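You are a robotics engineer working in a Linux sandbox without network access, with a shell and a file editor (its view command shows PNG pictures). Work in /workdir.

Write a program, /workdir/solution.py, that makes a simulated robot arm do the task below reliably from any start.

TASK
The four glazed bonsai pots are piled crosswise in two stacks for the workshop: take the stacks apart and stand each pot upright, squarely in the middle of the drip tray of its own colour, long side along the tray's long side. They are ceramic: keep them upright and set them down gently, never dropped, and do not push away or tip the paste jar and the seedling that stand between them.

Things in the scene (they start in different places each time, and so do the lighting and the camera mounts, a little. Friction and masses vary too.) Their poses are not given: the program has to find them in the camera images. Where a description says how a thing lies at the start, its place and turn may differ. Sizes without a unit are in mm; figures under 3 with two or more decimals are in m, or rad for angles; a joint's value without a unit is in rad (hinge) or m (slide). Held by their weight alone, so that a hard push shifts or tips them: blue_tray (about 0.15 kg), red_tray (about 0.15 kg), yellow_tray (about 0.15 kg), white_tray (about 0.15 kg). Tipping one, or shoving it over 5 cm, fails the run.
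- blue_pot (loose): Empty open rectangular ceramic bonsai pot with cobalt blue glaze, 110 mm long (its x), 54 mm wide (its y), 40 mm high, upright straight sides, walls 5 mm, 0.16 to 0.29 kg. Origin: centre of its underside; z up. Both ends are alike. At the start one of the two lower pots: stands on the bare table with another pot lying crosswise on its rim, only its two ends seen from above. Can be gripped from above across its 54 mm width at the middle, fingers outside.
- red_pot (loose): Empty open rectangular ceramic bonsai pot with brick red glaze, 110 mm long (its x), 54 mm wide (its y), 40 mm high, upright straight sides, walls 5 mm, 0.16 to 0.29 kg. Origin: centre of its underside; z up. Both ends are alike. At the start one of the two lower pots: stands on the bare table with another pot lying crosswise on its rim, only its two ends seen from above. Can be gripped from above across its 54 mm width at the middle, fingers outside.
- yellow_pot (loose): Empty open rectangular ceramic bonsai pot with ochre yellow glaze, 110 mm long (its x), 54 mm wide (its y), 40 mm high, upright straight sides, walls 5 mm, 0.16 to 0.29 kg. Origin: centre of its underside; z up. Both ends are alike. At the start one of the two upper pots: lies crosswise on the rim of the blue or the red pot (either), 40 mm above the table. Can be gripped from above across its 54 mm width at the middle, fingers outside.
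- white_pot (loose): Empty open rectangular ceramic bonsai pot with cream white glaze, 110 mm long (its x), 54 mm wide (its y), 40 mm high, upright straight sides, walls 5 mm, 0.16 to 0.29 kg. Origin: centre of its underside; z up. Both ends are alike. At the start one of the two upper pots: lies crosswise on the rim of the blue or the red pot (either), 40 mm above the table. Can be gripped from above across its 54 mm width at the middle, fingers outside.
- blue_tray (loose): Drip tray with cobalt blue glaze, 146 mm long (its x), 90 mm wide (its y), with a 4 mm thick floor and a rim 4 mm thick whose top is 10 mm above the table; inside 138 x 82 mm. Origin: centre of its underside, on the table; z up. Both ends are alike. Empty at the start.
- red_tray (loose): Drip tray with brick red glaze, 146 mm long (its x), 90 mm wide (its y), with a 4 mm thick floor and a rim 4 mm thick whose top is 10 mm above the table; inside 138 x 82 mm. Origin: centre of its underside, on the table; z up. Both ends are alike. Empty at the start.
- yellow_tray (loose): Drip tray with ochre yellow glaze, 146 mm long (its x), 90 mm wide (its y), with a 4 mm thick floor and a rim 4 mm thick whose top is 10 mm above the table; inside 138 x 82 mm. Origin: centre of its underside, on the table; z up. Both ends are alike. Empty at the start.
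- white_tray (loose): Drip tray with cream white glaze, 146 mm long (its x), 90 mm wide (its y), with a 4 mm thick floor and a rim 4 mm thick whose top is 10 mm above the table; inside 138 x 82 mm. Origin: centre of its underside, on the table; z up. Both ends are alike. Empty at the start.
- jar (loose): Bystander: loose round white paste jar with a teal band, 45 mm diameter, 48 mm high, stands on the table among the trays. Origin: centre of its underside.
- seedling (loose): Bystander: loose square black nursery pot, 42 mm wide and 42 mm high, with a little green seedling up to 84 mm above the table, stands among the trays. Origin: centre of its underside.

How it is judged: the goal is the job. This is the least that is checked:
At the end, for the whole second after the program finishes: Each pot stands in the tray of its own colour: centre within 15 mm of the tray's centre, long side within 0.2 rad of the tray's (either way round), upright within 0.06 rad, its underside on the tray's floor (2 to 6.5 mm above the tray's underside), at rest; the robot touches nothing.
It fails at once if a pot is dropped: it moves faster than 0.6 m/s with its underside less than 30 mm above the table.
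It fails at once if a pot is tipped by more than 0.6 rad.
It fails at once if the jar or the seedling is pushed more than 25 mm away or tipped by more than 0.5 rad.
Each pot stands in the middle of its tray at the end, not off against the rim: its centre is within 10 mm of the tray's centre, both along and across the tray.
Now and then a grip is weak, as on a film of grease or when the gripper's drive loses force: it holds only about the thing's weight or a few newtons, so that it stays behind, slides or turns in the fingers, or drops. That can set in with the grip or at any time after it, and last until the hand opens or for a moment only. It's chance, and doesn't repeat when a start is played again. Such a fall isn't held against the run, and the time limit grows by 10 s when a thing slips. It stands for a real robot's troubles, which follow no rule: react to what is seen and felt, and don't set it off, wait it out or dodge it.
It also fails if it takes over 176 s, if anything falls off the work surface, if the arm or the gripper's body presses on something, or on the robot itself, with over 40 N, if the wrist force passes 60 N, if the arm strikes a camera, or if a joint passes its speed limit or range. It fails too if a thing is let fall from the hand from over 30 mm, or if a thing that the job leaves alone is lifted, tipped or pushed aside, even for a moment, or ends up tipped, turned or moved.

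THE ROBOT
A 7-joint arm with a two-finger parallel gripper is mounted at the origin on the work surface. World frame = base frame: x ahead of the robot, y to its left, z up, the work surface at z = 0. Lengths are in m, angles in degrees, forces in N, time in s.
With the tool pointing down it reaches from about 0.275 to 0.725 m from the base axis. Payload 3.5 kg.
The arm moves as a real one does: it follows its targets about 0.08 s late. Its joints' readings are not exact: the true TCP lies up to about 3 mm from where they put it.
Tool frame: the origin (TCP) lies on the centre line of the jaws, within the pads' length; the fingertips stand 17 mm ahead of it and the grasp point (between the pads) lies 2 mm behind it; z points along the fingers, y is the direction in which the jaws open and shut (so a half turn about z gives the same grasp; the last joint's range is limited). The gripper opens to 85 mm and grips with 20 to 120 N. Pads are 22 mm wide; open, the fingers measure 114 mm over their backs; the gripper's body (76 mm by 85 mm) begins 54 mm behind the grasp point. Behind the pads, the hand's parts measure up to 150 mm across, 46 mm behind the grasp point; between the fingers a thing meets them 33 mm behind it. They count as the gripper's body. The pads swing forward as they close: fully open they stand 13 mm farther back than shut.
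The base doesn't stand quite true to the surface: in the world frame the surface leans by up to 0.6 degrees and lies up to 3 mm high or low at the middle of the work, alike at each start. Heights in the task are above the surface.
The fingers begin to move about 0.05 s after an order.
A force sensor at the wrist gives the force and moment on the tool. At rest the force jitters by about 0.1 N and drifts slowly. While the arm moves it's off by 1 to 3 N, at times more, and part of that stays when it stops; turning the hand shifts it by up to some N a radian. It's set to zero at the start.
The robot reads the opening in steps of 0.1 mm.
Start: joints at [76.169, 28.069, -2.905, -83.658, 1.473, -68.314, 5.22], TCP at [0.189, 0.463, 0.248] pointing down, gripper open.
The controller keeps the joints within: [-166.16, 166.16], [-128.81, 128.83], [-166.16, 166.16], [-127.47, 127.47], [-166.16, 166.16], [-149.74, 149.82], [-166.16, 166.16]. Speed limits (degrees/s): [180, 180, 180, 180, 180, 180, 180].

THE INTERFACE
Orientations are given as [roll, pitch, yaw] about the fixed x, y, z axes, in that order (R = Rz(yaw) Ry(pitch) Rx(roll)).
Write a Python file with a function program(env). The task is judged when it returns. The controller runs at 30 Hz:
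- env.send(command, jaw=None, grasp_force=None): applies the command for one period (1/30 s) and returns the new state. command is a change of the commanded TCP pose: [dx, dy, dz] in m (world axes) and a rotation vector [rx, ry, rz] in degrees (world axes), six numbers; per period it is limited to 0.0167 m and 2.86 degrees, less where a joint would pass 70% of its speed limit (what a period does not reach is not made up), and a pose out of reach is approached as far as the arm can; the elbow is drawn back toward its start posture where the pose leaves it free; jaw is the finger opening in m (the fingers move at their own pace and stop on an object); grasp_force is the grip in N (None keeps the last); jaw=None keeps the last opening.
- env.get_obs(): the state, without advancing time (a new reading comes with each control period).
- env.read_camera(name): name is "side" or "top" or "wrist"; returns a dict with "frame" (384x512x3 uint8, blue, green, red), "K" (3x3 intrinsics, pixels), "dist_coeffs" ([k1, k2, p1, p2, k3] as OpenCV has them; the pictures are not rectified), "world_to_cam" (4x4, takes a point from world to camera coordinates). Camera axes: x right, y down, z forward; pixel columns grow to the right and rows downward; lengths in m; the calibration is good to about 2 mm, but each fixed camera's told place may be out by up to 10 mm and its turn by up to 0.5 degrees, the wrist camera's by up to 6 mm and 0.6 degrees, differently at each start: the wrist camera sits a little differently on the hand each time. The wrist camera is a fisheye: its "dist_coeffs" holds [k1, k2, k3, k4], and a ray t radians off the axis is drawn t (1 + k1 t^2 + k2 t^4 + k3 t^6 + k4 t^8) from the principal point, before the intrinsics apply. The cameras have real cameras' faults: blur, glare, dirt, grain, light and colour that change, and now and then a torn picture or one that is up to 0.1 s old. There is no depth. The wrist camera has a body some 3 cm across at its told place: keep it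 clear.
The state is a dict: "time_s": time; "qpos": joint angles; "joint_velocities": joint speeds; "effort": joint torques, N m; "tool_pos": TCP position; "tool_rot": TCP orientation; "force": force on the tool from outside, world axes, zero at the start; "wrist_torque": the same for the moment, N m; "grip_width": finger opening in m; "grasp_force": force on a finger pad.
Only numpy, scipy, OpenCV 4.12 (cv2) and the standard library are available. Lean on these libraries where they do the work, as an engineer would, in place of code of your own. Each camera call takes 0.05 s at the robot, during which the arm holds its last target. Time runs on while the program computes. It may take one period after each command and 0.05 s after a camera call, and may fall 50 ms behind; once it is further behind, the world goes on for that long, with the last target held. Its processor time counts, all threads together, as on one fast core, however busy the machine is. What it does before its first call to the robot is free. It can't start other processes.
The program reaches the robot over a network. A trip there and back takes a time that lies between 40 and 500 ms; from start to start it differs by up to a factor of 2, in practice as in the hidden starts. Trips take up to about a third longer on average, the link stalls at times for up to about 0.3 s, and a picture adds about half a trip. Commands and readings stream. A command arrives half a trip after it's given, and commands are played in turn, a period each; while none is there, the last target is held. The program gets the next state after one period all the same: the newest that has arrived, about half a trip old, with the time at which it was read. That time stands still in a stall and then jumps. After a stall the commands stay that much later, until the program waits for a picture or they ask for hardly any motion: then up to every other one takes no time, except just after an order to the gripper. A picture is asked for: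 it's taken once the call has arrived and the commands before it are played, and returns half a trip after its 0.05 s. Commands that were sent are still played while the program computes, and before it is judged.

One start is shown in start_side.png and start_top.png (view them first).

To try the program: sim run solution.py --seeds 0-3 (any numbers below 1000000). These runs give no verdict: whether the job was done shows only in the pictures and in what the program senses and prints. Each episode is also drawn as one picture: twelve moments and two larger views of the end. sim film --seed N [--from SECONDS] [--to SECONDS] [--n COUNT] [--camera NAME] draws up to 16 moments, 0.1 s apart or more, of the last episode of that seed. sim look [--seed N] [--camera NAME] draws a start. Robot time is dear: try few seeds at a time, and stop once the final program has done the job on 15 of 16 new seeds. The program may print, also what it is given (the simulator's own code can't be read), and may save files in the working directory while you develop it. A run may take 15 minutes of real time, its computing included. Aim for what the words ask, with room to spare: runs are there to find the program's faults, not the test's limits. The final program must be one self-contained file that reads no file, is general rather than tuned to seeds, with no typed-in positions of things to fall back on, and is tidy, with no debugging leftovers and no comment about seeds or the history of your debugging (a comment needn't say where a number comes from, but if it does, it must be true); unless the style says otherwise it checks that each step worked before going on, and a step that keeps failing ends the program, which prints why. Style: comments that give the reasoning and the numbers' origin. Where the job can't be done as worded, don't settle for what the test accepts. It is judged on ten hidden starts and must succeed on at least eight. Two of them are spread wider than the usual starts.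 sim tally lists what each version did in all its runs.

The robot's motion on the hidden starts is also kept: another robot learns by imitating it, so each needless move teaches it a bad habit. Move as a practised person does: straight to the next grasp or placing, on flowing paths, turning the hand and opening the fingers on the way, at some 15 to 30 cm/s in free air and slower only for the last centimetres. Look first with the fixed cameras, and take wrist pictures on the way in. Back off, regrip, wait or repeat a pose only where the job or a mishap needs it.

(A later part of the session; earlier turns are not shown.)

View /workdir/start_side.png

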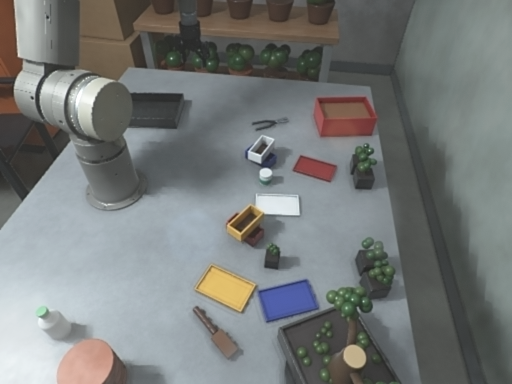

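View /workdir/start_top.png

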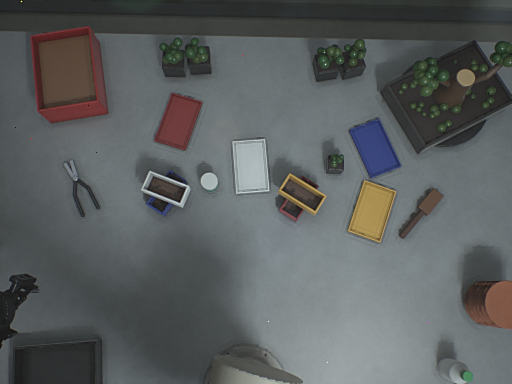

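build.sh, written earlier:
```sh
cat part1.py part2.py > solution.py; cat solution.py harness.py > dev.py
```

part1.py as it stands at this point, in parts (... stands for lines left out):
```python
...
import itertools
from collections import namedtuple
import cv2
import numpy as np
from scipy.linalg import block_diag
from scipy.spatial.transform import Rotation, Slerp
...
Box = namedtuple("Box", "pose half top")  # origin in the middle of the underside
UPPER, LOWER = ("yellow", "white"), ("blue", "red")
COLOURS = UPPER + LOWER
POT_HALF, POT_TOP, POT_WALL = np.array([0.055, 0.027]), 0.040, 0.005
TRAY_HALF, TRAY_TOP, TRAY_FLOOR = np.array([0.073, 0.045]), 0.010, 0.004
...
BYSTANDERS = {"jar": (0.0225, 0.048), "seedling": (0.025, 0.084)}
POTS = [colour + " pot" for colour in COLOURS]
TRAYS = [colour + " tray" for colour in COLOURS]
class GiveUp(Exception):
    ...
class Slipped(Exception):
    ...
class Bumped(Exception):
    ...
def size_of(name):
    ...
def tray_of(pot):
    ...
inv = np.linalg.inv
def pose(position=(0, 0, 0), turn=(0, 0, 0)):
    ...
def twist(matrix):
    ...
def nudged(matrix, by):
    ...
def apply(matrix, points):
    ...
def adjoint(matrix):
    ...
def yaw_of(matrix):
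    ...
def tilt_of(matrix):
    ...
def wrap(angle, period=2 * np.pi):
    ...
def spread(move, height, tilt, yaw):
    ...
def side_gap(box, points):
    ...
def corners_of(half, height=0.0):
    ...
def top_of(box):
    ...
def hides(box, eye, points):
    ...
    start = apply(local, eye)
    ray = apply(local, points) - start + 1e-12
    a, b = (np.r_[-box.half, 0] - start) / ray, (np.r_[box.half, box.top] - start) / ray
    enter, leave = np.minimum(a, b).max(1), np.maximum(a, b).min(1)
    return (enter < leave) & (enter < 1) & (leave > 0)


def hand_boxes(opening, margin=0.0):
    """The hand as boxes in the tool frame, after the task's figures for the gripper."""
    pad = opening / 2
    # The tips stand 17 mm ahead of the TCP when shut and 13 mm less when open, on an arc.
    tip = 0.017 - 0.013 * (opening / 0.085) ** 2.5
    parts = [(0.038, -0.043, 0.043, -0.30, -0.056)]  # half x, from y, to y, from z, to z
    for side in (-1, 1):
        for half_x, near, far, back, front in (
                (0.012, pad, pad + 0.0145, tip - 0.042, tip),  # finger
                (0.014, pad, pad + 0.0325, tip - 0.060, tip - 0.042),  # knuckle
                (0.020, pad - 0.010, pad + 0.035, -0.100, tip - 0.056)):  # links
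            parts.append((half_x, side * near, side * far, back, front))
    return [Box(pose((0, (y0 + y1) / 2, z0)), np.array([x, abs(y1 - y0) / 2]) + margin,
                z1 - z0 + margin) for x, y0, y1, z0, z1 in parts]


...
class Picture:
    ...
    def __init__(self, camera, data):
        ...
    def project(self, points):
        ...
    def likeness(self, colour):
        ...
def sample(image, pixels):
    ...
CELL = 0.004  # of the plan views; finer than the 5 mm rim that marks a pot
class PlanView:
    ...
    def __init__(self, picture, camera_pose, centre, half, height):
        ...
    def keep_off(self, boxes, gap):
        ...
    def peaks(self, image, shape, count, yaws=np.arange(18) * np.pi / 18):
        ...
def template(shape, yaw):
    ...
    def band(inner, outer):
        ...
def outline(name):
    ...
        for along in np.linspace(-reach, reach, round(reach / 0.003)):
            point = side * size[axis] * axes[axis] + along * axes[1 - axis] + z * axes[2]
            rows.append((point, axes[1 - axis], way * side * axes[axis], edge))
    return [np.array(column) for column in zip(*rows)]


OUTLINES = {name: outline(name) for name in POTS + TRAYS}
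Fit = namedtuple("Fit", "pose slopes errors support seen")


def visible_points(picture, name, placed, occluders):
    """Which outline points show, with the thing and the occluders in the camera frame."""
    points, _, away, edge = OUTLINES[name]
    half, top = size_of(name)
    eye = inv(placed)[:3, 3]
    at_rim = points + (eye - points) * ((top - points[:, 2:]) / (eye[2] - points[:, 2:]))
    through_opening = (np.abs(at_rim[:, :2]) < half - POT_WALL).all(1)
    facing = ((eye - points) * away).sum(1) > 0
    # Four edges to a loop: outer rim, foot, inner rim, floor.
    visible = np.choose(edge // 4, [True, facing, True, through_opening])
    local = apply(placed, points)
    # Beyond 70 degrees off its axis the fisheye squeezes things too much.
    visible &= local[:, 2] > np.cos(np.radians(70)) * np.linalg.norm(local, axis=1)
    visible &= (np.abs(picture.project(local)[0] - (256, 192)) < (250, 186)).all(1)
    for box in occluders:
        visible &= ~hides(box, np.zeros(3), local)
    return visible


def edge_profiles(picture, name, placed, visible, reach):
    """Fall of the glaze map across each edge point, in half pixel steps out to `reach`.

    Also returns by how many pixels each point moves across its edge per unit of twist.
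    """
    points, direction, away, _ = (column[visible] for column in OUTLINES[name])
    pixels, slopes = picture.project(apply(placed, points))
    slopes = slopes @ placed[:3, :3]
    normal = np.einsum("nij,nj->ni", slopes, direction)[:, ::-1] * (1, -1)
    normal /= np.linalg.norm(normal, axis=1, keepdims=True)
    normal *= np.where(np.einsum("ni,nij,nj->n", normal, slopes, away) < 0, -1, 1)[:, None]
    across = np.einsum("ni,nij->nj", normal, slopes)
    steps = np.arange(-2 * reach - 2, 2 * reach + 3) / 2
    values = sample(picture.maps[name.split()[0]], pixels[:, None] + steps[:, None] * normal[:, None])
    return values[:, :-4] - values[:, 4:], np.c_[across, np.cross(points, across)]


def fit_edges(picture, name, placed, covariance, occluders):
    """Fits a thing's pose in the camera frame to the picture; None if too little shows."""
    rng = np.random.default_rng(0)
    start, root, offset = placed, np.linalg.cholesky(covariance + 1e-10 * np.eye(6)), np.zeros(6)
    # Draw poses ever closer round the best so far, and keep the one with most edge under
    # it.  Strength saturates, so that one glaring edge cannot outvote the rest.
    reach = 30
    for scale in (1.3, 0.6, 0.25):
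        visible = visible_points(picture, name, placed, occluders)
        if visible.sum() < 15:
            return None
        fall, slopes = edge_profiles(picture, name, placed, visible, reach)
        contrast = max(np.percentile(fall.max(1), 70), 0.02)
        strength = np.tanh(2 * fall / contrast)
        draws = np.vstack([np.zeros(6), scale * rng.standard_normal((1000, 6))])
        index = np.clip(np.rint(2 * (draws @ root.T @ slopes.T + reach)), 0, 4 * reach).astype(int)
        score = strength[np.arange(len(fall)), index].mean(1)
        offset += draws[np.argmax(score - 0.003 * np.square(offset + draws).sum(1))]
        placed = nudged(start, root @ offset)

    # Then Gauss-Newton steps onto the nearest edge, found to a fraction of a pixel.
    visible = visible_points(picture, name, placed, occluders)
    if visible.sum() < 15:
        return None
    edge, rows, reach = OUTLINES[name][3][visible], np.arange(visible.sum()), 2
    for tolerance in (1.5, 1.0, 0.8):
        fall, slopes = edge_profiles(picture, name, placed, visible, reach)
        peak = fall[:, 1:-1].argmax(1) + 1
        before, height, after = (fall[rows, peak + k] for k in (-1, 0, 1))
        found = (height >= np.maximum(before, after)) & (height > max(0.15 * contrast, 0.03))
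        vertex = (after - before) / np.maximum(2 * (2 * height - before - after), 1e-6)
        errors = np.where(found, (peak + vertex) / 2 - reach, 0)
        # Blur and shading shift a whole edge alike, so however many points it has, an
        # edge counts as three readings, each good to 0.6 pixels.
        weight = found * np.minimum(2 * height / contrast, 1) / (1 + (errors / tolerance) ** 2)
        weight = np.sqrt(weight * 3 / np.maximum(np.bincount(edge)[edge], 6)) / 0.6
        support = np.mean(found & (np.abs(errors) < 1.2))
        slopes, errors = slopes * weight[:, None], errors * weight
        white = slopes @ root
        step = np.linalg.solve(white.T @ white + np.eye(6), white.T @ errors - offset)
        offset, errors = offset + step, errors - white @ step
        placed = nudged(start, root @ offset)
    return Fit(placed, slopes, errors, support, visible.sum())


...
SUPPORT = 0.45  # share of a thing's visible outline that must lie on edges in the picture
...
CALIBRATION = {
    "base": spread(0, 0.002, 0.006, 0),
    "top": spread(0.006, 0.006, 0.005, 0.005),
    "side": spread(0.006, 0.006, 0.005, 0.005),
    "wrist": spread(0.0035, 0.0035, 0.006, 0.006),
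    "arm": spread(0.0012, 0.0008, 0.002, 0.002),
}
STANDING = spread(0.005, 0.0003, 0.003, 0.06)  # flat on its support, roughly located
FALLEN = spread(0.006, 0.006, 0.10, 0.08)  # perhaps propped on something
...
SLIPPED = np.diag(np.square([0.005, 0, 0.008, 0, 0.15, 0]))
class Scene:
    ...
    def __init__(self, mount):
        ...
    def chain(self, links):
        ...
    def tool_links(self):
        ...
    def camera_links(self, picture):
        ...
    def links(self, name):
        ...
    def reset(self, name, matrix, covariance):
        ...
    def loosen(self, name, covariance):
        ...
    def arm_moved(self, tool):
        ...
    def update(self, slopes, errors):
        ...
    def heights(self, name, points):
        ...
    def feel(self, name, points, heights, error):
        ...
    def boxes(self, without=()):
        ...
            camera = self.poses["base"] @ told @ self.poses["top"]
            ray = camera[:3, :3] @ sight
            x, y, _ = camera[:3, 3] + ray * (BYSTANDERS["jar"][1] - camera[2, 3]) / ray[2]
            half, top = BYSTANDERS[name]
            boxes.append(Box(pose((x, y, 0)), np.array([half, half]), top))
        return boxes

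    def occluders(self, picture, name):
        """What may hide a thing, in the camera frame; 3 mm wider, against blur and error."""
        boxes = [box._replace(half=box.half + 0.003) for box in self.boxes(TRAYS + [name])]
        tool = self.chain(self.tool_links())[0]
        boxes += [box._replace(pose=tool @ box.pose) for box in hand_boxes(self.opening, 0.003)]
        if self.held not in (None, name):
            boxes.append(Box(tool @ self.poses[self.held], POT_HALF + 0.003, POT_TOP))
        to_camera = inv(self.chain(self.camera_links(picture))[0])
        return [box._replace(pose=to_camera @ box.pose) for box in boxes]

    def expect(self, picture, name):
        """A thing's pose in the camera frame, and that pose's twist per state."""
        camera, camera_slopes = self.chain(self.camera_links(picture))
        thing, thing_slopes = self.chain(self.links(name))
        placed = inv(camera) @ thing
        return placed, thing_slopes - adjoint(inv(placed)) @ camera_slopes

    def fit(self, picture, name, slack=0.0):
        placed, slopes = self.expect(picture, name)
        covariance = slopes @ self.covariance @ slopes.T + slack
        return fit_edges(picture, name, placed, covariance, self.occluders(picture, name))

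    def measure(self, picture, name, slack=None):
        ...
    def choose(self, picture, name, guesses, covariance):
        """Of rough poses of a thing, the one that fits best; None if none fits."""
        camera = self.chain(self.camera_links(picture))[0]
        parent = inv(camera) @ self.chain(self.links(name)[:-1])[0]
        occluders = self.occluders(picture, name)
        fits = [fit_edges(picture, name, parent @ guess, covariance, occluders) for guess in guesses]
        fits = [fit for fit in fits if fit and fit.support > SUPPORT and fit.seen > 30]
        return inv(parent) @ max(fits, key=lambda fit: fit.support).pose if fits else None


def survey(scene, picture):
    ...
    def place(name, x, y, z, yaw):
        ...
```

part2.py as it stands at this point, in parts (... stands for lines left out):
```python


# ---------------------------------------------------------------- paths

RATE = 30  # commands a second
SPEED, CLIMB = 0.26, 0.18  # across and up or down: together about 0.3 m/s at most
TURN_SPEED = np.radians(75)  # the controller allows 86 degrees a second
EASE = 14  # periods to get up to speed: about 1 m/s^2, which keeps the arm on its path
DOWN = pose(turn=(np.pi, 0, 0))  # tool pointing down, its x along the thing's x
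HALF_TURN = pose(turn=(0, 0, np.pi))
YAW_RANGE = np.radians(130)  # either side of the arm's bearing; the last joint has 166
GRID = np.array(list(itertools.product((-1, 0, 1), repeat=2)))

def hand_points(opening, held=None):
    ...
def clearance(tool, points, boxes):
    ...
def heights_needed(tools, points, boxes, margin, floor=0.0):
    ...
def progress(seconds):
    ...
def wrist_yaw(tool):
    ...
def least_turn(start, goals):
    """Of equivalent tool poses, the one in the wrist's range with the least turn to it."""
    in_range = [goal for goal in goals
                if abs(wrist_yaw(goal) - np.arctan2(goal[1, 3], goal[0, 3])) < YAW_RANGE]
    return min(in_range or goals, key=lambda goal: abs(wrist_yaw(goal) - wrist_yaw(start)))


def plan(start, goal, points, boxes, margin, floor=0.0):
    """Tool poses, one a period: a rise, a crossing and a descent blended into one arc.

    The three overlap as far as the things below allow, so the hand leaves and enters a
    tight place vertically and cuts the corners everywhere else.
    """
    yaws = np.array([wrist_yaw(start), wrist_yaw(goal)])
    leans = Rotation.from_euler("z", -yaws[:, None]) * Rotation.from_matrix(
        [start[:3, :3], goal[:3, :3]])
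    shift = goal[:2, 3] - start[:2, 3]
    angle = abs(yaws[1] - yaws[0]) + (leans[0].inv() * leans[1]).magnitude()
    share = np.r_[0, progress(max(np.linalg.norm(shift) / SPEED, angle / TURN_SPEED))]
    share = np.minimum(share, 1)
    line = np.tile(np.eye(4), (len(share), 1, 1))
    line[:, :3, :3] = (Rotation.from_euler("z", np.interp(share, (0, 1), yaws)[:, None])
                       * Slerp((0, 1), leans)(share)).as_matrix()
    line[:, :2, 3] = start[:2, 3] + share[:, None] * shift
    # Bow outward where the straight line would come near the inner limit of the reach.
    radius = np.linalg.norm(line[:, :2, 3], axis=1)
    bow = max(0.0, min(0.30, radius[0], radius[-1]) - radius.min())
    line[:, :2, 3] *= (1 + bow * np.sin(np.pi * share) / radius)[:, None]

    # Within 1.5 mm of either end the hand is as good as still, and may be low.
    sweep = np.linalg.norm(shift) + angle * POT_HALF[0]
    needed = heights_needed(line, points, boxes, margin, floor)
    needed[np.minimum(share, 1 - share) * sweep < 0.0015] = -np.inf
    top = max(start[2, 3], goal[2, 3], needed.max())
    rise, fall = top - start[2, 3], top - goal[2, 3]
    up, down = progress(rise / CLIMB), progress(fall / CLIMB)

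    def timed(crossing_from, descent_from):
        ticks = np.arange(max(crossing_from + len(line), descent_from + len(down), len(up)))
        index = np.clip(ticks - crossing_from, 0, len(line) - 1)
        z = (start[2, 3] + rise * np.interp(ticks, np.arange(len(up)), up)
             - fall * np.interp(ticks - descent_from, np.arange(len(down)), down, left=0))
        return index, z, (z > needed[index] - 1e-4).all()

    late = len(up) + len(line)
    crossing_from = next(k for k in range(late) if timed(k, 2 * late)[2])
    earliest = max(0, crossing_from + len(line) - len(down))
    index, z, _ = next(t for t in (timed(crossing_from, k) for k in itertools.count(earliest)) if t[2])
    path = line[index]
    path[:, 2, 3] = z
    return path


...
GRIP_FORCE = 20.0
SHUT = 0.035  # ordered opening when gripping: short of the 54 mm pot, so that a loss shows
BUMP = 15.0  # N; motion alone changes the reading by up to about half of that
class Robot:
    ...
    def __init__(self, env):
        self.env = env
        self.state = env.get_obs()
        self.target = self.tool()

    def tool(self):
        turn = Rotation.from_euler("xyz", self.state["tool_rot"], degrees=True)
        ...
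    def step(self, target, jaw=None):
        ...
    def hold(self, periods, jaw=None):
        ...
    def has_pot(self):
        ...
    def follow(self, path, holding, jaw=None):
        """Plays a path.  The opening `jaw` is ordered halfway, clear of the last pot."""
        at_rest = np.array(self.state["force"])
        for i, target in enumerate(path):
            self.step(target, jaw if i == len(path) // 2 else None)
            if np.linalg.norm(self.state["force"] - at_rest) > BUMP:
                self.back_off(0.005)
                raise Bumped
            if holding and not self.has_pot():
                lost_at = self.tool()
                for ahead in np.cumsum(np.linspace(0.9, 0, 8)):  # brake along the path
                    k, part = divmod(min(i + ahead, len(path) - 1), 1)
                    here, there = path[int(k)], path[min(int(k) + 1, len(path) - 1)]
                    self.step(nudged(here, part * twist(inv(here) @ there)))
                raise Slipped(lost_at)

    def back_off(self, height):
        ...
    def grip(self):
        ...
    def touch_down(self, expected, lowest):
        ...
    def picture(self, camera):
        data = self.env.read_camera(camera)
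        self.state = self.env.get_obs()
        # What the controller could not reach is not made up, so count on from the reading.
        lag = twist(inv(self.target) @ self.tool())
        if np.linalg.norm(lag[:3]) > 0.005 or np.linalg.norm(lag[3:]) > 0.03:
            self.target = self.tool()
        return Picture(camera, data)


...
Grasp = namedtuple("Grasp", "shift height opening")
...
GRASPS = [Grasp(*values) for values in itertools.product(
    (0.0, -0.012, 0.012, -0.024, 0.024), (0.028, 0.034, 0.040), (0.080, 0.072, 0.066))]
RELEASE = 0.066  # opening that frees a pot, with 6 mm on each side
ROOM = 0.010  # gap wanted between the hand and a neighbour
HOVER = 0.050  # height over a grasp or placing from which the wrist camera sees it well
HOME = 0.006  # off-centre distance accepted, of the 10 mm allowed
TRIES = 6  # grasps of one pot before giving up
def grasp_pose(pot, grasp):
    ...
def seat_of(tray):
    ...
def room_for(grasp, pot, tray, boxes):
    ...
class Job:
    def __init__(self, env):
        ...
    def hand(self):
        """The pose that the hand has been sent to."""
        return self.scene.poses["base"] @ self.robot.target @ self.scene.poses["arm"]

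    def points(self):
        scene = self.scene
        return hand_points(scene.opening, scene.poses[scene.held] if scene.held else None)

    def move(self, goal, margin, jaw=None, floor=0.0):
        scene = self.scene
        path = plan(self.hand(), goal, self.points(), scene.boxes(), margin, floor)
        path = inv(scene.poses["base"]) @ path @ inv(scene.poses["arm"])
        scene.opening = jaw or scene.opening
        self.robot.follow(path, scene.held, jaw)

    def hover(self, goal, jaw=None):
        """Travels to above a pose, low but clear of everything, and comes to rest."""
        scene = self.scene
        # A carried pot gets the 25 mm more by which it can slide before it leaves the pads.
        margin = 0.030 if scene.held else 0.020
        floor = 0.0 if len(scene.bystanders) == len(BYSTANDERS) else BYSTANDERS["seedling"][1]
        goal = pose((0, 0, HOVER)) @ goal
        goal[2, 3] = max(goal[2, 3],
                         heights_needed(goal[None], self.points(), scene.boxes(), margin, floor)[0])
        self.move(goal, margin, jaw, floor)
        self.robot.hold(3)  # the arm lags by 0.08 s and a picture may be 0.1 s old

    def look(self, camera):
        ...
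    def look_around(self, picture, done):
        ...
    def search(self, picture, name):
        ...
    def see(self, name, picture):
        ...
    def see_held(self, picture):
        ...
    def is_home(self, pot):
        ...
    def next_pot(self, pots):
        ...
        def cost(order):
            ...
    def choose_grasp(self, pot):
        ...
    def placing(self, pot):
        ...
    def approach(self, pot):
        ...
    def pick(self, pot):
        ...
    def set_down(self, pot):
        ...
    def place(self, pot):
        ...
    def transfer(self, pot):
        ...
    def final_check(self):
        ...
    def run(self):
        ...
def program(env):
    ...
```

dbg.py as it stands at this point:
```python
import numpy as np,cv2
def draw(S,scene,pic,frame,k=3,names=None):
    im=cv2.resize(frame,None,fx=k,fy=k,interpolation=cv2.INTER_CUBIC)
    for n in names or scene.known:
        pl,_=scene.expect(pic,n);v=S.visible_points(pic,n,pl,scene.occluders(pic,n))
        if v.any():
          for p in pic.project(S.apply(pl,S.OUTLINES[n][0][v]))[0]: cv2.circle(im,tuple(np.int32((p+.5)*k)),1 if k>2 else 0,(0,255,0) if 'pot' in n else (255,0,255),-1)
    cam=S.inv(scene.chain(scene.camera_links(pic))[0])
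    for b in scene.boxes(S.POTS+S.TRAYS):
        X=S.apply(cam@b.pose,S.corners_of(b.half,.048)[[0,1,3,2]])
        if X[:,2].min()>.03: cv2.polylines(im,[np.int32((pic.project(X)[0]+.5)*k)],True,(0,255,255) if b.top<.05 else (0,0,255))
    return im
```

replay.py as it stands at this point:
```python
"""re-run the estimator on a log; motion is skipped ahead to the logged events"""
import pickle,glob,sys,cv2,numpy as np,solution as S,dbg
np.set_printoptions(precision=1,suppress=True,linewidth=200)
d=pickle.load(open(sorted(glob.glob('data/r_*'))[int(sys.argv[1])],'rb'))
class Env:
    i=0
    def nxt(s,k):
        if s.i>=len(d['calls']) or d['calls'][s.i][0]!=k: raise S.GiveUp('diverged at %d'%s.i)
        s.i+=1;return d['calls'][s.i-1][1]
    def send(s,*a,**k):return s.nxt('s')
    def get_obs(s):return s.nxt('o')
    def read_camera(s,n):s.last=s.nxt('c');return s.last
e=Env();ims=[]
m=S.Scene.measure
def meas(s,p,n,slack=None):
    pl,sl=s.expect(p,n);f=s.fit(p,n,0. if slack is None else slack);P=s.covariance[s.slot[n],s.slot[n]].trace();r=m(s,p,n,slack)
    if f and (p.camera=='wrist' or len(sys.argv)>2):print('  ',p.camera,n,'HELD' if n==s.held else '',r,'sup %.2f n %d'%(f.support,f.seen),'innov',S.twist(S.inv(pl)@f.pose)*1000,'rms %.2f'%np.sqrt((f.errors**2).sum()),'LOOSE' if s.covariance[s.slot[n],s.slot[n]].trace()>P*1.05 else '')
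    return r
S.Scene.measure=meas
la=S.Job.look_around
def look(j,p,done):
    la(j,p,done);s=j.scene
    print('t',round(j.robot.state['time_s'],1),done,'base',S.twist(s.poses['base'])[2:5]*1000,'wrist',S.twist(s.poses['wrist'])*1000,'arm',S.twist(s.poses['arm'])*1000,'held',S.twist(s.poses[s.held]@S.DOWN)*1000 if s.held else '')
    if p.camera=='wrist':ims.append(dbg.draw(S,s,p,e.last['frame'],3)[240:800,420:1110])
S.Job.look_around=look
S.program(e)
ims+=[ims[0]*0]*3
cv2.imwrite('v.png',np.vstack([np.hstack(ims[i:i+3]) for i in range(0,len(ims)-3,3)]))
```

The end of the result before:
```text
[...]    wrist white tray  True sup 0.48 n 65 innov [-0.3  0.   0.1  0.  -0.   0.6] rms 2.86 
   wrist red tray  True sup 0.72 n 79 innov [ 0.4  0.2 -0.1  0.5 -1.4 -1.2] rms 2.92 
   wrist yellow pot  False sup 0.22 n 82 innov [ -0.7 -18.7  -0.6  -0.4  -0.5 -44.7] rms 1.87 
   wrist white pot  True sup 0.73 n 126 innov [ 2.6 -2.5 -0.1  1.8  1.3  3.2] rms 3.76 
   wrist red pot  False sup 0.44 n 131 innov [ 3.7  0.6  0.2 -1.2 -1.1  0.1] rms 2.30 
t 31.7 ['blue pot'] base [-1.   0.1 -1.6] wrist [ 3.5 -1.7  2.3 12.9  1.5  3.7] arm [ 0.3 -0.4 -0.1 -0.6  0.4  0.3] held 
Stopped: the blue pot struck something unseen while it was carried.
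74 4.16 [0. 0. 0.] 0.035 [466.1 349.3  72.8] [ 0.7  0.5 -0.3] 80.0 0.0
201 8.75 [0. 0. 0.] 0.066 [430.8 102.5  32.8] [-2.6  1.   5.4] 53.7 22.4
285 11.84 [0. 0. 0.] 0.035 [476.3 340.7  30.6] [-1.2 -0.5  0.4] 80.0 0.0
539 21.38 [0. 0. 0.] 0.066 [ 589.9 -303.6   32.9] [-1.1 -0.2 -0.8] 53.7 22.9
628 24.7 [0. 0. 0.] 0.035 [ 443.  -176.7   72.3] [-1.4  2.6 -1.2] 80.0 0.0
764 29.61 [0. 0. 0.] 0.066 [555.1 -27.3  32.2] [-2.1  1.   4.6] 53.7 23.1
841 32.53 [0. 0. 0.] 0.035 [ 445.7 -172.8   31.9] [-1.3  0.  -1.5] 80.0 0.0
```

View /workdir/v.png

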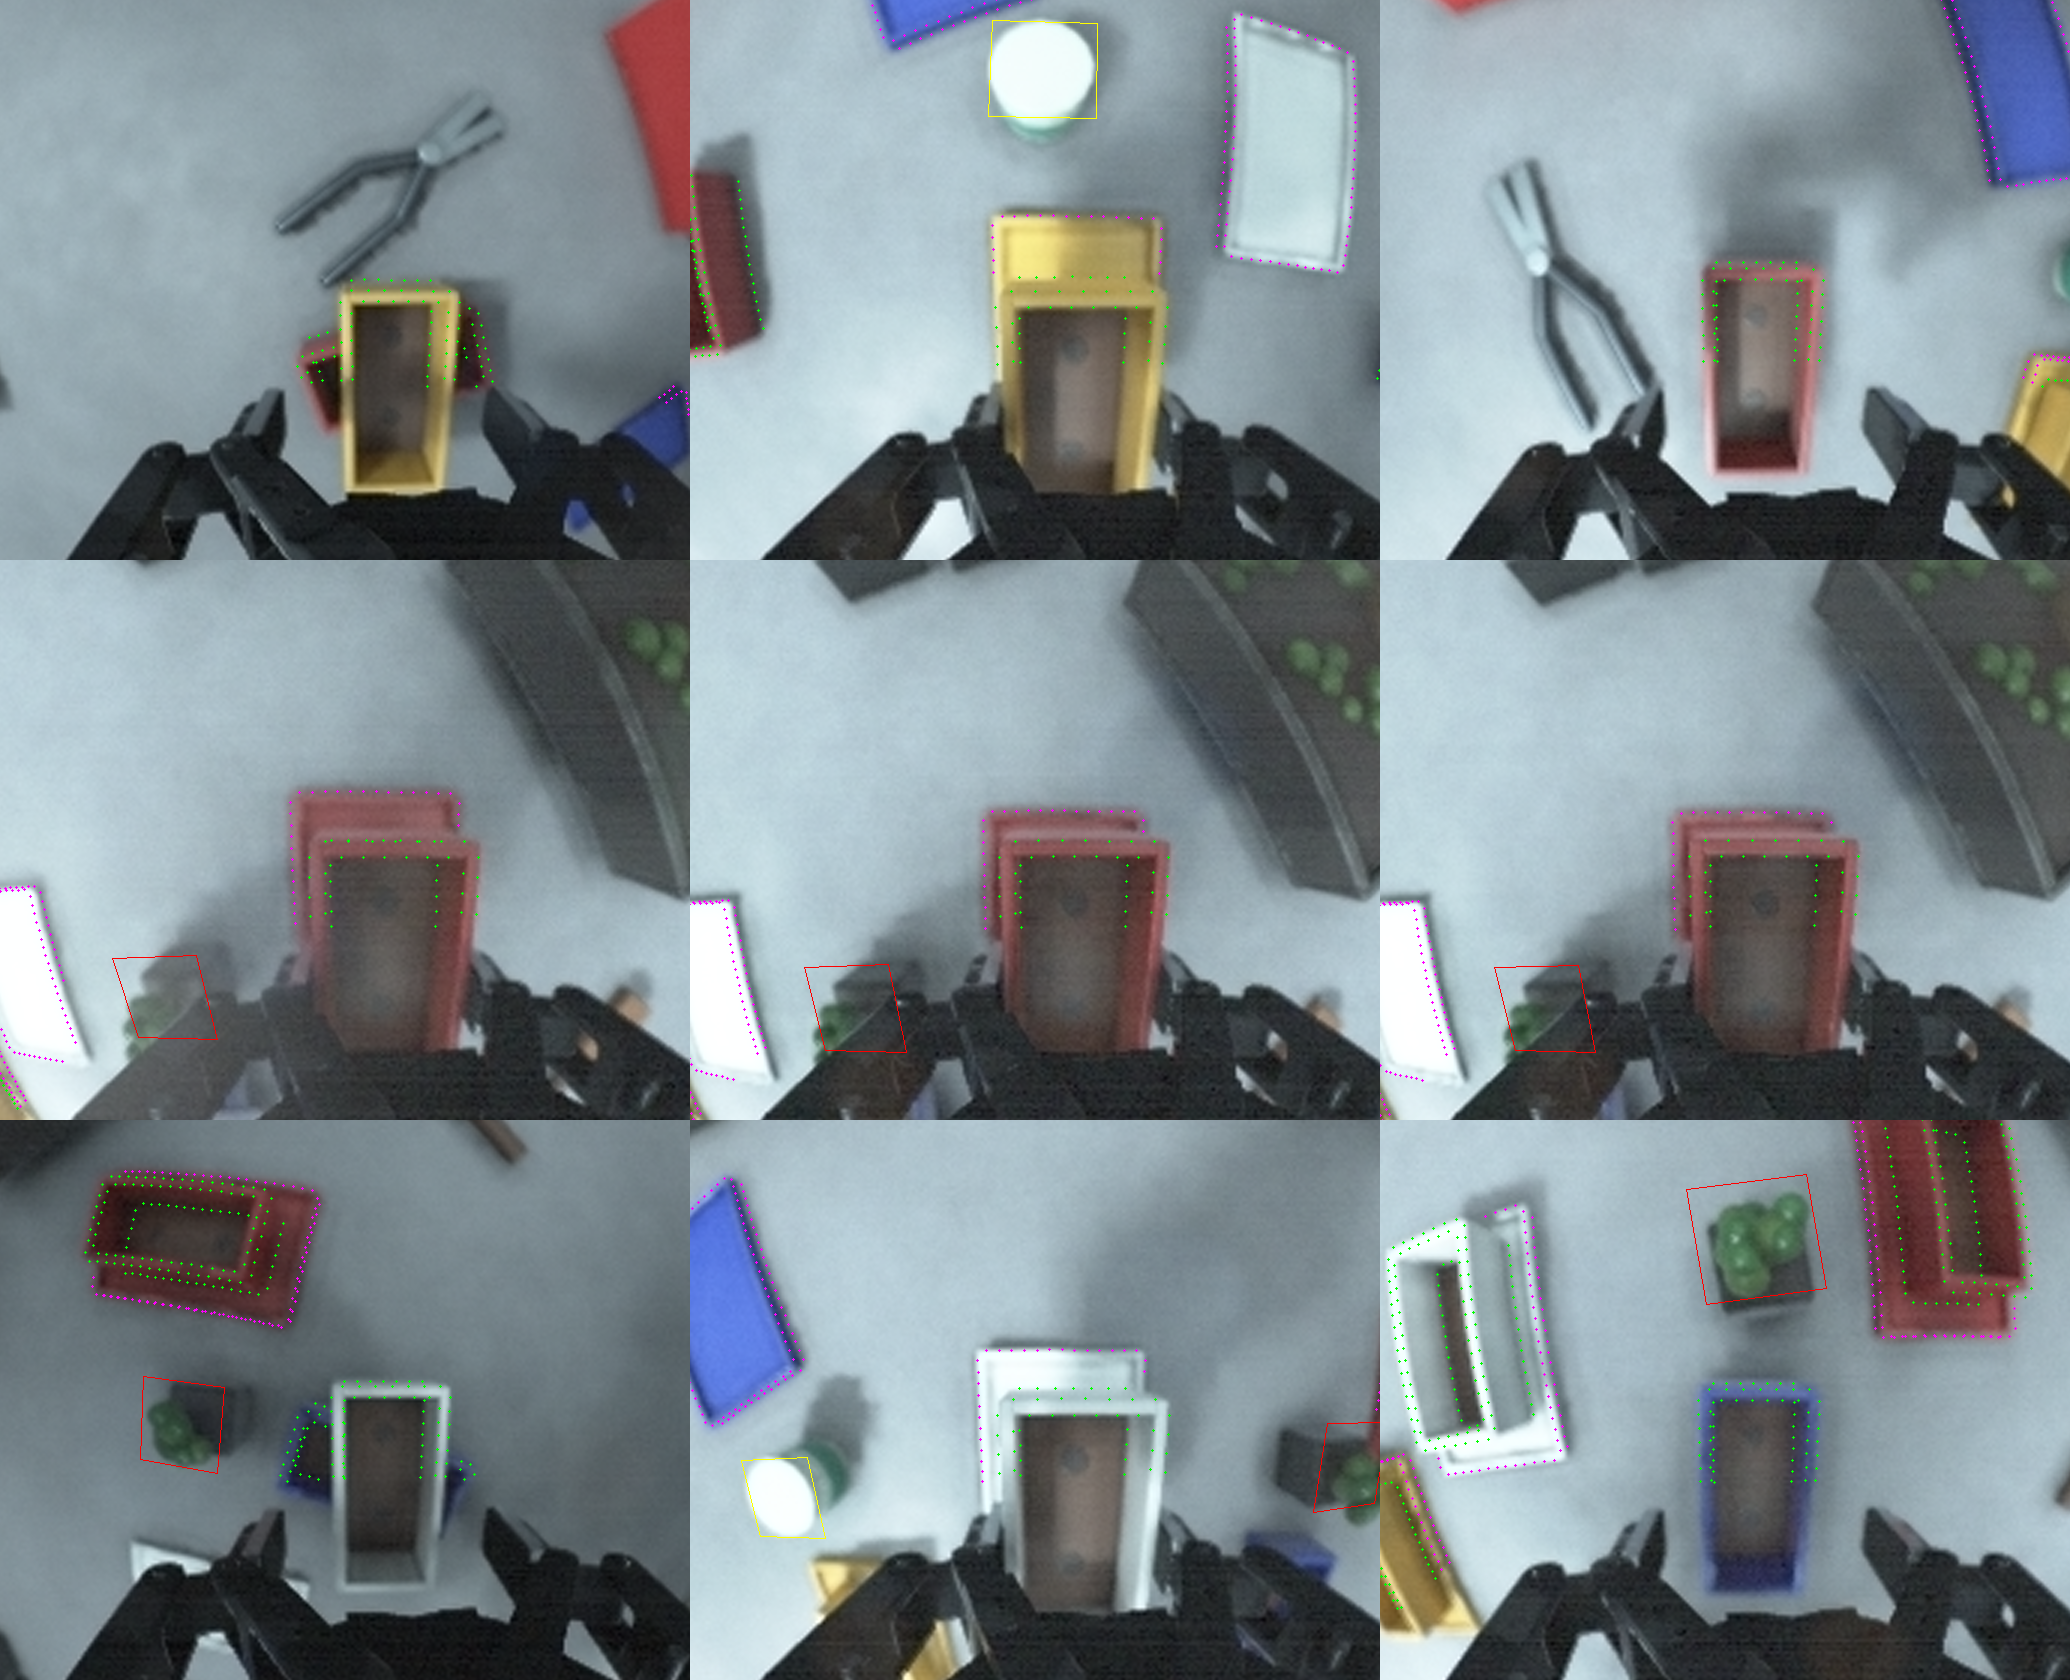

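```bash
cd /workdir; python3 - <<'E'
s=open('part1.py').read()
def rep(a,b):
    global s
    assert s.count(a)==1,a
    s=s.replace(a,b)
rep('''    parts = [(0.038, -0.043, 0.043, -0.30, -0.056)]  # half x, from y, to y, from z, to z
''','''    # Half x, from y, to y, from z, to z.  The body tapers, as the wrist camera shows.
    parts = [(0.038, -0.043, 0.043, -0.30, -0.100), (0.008, -0.043, 0.043, -0.100, -0.056)]
''')
rep('''(0.020, pad - 0.010, pad + 0.035, -0.100, tip - 0.056)):''','''(0.020, pad, pad + 0.035, -0.100, tip - 0.060)):''')
a=s.index('def visible_points');b=s.index('def edge_profiles')
s=s[:a]+'''def edge_trust(picture, name, placed, surroundings):
    """Per outline point: 0 if hidden, 1 if it bounds the glaze, SOFT if it lies within it.

    `placed` and the surroundings (what hides the thing, what lies behind it in the same
    glaze) are in the camera frame.
    """
    points, _, away, edge = OUTLINES[name]
    half, top = size_of(name)
    occluders, backdrop = surroundings
    eye, local = inv(placed)[:3, 3], apply(placed, points)

    def sight_is_inside(height):
        at = points + (eye - points) * ((height - points[:, 2:]) / (eye[2] - points[:, 2:]))
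        return (np.abs(at[:, :2]) < half - POT_WALL).all(1)

    loop = edge // 4  # outer rim, foot, inner rim, floor
    facing = ((eye - points) * away).sum(1) > 0
    visible = np.choose(loop, [True, facing, True, sight_is_inside(top)])
    # A shaded white wall is as grey as the table, so there the rim is the better bound.
    white = name.startswith("white")
    bounds = np.choose(loop, [white | ~facing, not white, sight_is_inside(POT_WALL), True])
    for box in backdrop:
        bounds &= (loop > 1) | ~hides(box, np.zeros(3), 10 * local)
    # Beyond 70 degrees off its axis the fisheye squeezes things too much.
    visible &= local[:, 2] > np.cos(np.radians(70)) * np.linalg.norm(local, axis=1)
    visible &= (np.abs(picture.project(local)[0] - (256, 192)) < (250, 186)).all(1)
    for box in occluders:
        visible &= ~hides(box, np.zeros(3), local)
    return visible * np.where(bounds, 1.0, SOFT)


'''+s[b:]
rep('''Fit = namedtuple("Fit", "pose slopes errors support seen")
''','''Fit = namedtuple("Fit", "pose slopes errors support seen")
SOFT = 0.15  # weight of an edge with glaze on both sides, which shows only in some lights
''')
rep("def fit_edges(picture, name, placed, covariance, occluders):","def fit_edges(picture, name, placed, covariance, surroundings):")
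rep('''        visible = visible_points(picture, name, placed, occluders)
        if visible.sum() < 15:
            return None
        fall, slopes = edge_profiles(picture, name, placed, visible, reach)
        contrast = max(np.percentile(fall.max(1), 70), 0.02)
        strength = np.tanh(2 * fall / contrast)
''','''        trust = edge_trust(picture, name, placed, surroundings)
        if np.sum(trust == 1) < 12:
            return None
        fall, slopes = edge_profiles(picture, name, placed, trust > 0, reach)
        trust = trust[trust > 0]
        contrast = max(np.median(fall[trust == 1].max(1)), 0.02)
        strength = np.tanh(1.5 * fall / contrast) * trust[:, None] / trust.sum()
''')
rep("index].mean(1)","index].sum(1)")
rep('''    visible = visible_points(picture, name, placed, occluders)
    if visible.sum() < 15:
        return None
    edge, rows, reach = OUTLINES[name][3][visible], np.arange(visible.sum()), 2
''','''    trust = edge_trust(picture, name, placed, surroundings)
    if np.sum(trust == 1) < 12:
        return None
    visible, trust = trust > 0, trust[trust > 0]
    edge, rows, reach = OUTLINES[name][3][visible], np.arange(len(trust)), 2
''')
rep("weight = found * np.minimum","weight = found * trust * np.minimum")
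rep("support = np.mean(found & (np.abs(errors) < 1.2))","support = np.mean((found & (np.abs(errors) < 1.2))[trust == 1])")
rep("support, visible.sum())","support, np.sum(trust == 1))")
a=s.index('    def occluders');b=s.index('    def expect')
s=s[:a]+'''    def surroundings(self, picture, name):
        """What may hide a thing, and a pot's own tray, as boxes in the camera frame."""
        tool = self.chain(self.tool_links())[0]
        occluders = self.boxes(TRAYS + [name])
        occluders += [box._replace(pose=tool @ box.pose) for box in hand_boxes(self.opening)]
        if self.held not in (None, name):
            occluders.append(Box(tool @ self.poses[self.held], POT_HALF, POT_TOP))
        backdrop = []
        if name in POTS and tray_of(name) in self.known:
            backdrop.append(Box(self.poses[tray_of(name)], TRAY_HALF, TRAY_TOP))
        to_camera = inv(self.chain(self.camera_links(picture))[0])
        # All are taken 3 mm wider, against blur and error.
        return [[Box(to_camera @ box.pose, box.half + 0.003, box.top) for box in boxes]
                for boxes in (occluders, backdrop)]

'''+s[b:]
rep("covariance, self.occluders(picture, name))","covariance, self.surroundings(picture, name))")
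rep("        occluders = self.occluders(picture, name)\n","        around = self.surroundings(picture, name)\n")
rep("covariance, occluders) for guess","covariance, around) for guess")
rep("def hand_boxes(opening, margin=0.0):","def hand_boxes(opening):")
rep('''np.array([x, abs(y1 - y0) / 2]) + margin,
                z1 - z0 + margin) for x''','''np.array([x, abs(y1 - y0) / 2]), z1 - z0)
            for x''')
rep("fit.seen > 30","fit.seen > 20")
open('part1.py','w').write(s)

s=open('part2.py').read()
rep('''        at_rest = np.array(self.state["force"])
        for i, target in enumerate(path):
            self.step(target, jaw if i == len(path) // 2 else None)
            if np.linalg.norm(self.state["force"] - at_rest) > BUMP:
''','''        pushed = 0
        for i, target in enumerate(path):
            self.step(target, jaw if i == len(path) // 2 else None)
            # The first readings still show the grip or touch-down that came before.
            under_way = np.linalg.norm(self.state["tool_pos"] - path[0][:3, 3]) > 0.005
            force = np.linalg.norm(self.state["force"] - self.free_force)
            pushed = pushed + 1 if under_way and force > BUMP else 0
            if pushed == 2:
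''')
rep('''        self.target = self.tool()

    def tool''','''        self.target = self.tool()
        self.free_force = np.zeros(3)  # the reading when last at rest in free air

    def tool''')
rep('''        self.state = self.env.get_obs()
        # What''','''        self.state = self.env.get_obs()
        self.free_force = np.array(self.state["force"])
        # What''')
rep("def plan(start, goal, points, boxes, margin, floor=0.0):","def plan(start, goal, points, boxes, margin, floor, descent):")
rep("progress(fall / CLIMB)","progress(fall / descent)")
rep("def move(self, goal, margin, jaw=None, floor=0.0):","def move(self, goal, margin, jaw=None, floor=0.0, descent=CLOSING_IN):")
rep("scene.boxes(), margin, floor)\n        path","scene.boxes(), margin, floor, descent)\n        path")
rep("self.move(goal, margin, jaw, floor)","self.move(goal, margin, jaw, floor, CLIMB)")
rep("TURN_SPEED =","CLOSING_IN = 0.10  # over the last 5 cm to a grasp or a placing\nTURN_SPEED =")
open('part2.py','w').write(s)
s=open('dbg.py').read()
s=s.replace("v=S.visible_points(pic,n,pl,scene.occluders(pic,n))","tr=S.edge_trust(pic,n,pl,scene.surroundings(pic,n));v=tr>0")
s=s.replace("for p in pic.project(S.apply(pl,S.OUTLINES[n][0][v]))[0]:","for p,w in zip(pic.project(S.apply(pl,S.OUTLINES[n][0][v]))[0],tr[v]):").replace("(0,255,0) if","(255,255,0) if w<1 else (0,255,0) if")
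open('dbg.py','w').write(s)
s=open('replay.py').read()
a=s.index('class Env');b=s.index('e=Env()')
s=s[:a]+'''class Env:
    k=0;pi=0
    def get_obs(s):return d['log'][min(s.k,len(d['log'])-1)][2] if s.k else d['calls'][0][1]
    def read_camera(s,n):
        for i in range(s.pi,len(d['pics'])):
            p=d['pics'][i]
            if p['k']>=s.k and p['name']==n: s.pi=i+1;s.k=p['k'];s.last=p;return p
        raise S.GiveUp('log ends')
    def seek(s,f):
        for i in range(s.k,len(d['log'])):
            if f(i):s.k=i;return
        raise S.GiveUp('log ends')
def grip(r):
    e.seek(lambda i:d['log'][i][1]['jaw']==S.SHUT);e.seek(lambda i:d['log'][i][2]['grasp_force']>10);r.state=e.get_obs();r.target=r.tool();return True
def touch(r,*a):
    e.seek(lambda i:d['log'][i+2][1]['jaw']==S.RELEASE);r.state=e.get_obs();r.target=r.tool();return True
S.Robot.grip=grip;S.Robot.touch_down=touch
S.Robot.hold=S.Robot.back_off=lambda *a:None
def follow(r,path,*a):r.target=path[-1]
S.Robot.follow=follow
fe=S.Scene.feel
def feel(s,n,p,h,er):
    if len(p)==1:print('TOUCH',n,s.heights(n,p)[0]*1000)
    fe(s,n,p,h,er)
S.Scene.feel=feel
'''+s[b:]
s=s.replace("if f and (p.camera=='wrist' or len(sys.argv)>2)","if f and (len(sys.argv)>2 or slack is not None)")
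open('replay.py','w').write(s)
E
sh build.sh; python3 replay.py -1 all
```

View /workdir/v.png

```text
   top yellow tray  True sup 1.00 n 72 innov [-0.1 -0.1  0.6  0.2 -0.3  1.6] rms 0.92 
   top white tray  True sup 1.00 n 72 innov [-0.5 -0.1  1.4 -0.1 -0.6 -2.1] rms 1.22 
   top blue tray  True sup 1.00 n 72 innov [ 0.1  0.  -2.3 -0.2  2.6  0.7] rms 1.65 
   top red tray  True sup 1.00 n 72 innov [ 1.3 -0.5 -3.8  2.8  2.  -6.3] rms 1.95 
   top yellow pot  True sup 0.99 n 75 innov [ 0.5 -0.   0.1 -1.1 -1.7 -0.8] rms 2.09 
   top white pot  True sup 0.71 n 87 innov [-0.7  0.   1.2 -1.3  1.3 -0.4] rms 3.31 
   top blue pot  True sup 0.91 n 43 innov [ -1.6   2.3  -0.9   1.    3.4 -29.5] rms 3.78 
   top red pot  True sup 0.67 n 42 innov [ -0.6  -3.9  -0.7   0.3   0.5 -24.5] rms 1.89 
   side yellow tray  True sup 0.85 n 72 innov [  7.1  -7.4 -12.2  -7.9  -1.1  -2.5] rms 2.76 
   side white tray  True sup 0.93 n 72 innov [ 2.7 -6.4  3.9  3.8  1.4  2. ] rms 2.16 
   side blue tray  True sup 1.00 n 72 innov [ 0.8  1.3 -2.5 -1.7  3.2 -0.4] rms 2.46 
   side red tray  True sup 0.76 n 72 innov [ 0.5 -0.1 -0.8  1.   0.6 -0.4] rms 2.02 
   side yellow pot  True sup 0.97 n 72 innov [ 0.1  1.2  2.6  3.6 -4.2 -6.5] rms 2.67 
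   side white pot  True sup 0.99 n 83 innov [-1.6  1.   1.5 -0.7  0.6 -3.9] rms 3.24 
   side blue pot  True sup 0.67 n 39 innov [ 1.5 -0.6  0.7  1.9 -1.2  4. ] rms 3.50 
   side red pot  False sup 0.17 n 35 innov [-0.5 -0.3  0.5 -1.1  0.1  4. ] rms 2.49 
t 0.0 [] base [ 0.5 -1.3 -5.3] wrist [0. 0. 0. 0. 0. 0.] arm [0. 0. 0. 0. 0. 0.] held 
   wrist yellow pot  True sup 0.89 n 75 innov [-17.6  -5.9   6.3  -4.7   4.3  13.8] rms 2.61 
   wrist blue tray  True sup 0.96 n 23 innov [-1.6 -0.6 -2.2  3.1  5.  -5. ] rms 1.19 
   wrist red pot  True sup 0.83 n 30 innov [ 0.1 -0.4  0.9 -1.1 -2.7  5.1] rms 2.71 
t 3.4 ['yellow pot'] base [-0.8 -2.2 -4.3] wrist [-3.1 -8.7  1.7  5.7  3.6 -0.5] arm [ 0.9 -0.4  0.2 -0.5  0.2 -0.2] held 
   wrist yellow pot HELD True sup 0.78 n 45 innov [-0.6  6.6  0.4 -1.9 29.6  4.8] rms 1.80 
   wrist yellow tray  True sup 1.00 n 23 innov [  5.2  -5.4   0.5  -0.7  -1.6 -10.2] rms 0.82 
   wrist white tray  True sup 1.00 n 72 innov [ 1.   1.2  0.  -1.3  0.1  4.2] rms 1.41 
   wrist blue tray  True sup 1.00 n 72 innov [ 0.4 -0.4 -2.2 -1.5  8.7  1.2] rms 1.55 
   wrist white pot  True sup 0.77 n 62 innov [-0.2 -0.8 -1.6 -1.1 -3.1 -0.3] rms 2.82 
   wrist blue pot  True sup 0.70 n 30 innov [ 0.2  0.2  0.3  0.1 -0.9  2.7] rms 2.66 
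   wrist red pot  True sup 0.67 n 75 innov [ 1.1  0.1  0.2 -0.5  0.9  1.6] rms 2.36 
t 7.0 ['yellow pot', 'yellow tray'] base [-1.1 -0.5 -5.3] wrist [ 3.5 -4.9  3.2  6.4  1.9  3.4] arm [-0.9 -0.9  0.1  0.5  0.3  0.9] held [-3.1 -0.3 29.9 -2.5 -3.6 -4.7]
TOUCH yellow pot [3.9]
   wrist red pot  True sup 0.85 n 89 innov [-0.7  2.4 -0.8  1.5  0.3  8.7] rms 2.97 
   wrist yellow tray  True sup 0.91 n 23 innov [ 0.  -0.2  0.3 -0.3 -0.  -0.2] rms 1.32 
   wrist blue tray  True sup 0.88 n 72 innov [ 0.4 -0.2 -0.4  2.1  0.9 -0.5] rms 2.68 
t 11.1 ['red pot'] base [-1.2 -0.1 -6.1] wrist [ 3.5 -4.4  3.5  6.2  1.8  4.3] arm [-0.4 -1.3 -0.3  0.3  0.1  0.3] held 
   wrist red pot HELD True sup 0.68 n 47 innov [-0.2  0.2  0.7 -0.9 19.4  0.1] rms 2.30 
   wrist red tray  True sup 1.00 n 28 innov [-0.  -0.3  0.5 -0.1 -0.4  1.3] rms 0.76 
   wrist white tray  True sup 0.57 n 70 innov [ 0.6 -0.6 -2.5 -1.6  0.1 -0.8] rms 2.06 
t 16.4 ['red pot', 'red tray'] base [-1.3 -1.5 -7.2] wrist [ 3.9 -4.3  3.4  5.  -0.5  3.4] arm [-0.2 -0.4 -0.4  1.  -0.3 -0.4] held [-0.6 -0.1 29.  -0.6 -3.2 -1. ]
red pot: did not touch down as expected, looking again
red pot: slipped out of the fingers
   wrist red pot  True sup 0.89 n 57 innov [-1.7  1.9 -2.1  7.4 21.3 18.9] rms 2.03 
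   wrist yellow tray  False sup 0.00 n 30 innov [0. 0. 0. 0. 0. 0.] rms 0.00 
   wrist white tray  False sup 0.07 n 72 innov [ 0.1  0.1  0.1  0.1  0.  -0.3] rms 0.67 
   wrist red tray  False sup 0.00 n 42 innov [ 0.  0.  0. -0. -0.  0.] rms 0.00 
   wrist yellow pot  False sup 0.00 n 22 innov [-0. -0.  0. -0. -0.  0.] rms 0.00 
   wrist white pot  False sup 0.13 n 54 innov [ 0.4  2.9  0.8  0.6 -0.3 -0.6] rms 1.67 
   wrist blue pot  False sup 0.30 n 27 innov [ 3.9 -0.1  0.2  0.2 -0.6 -0.9] rms 1.49 
t 31.8 ['red pot'] base [-1.3 -1.1 -7. ] wrist [ 3.9 -4.4  3.4  4.4 -0.5  3.4] arm [-0.   0.   0.1  0.2 -0.4  0. ] held 
Stopped: log ends.
```

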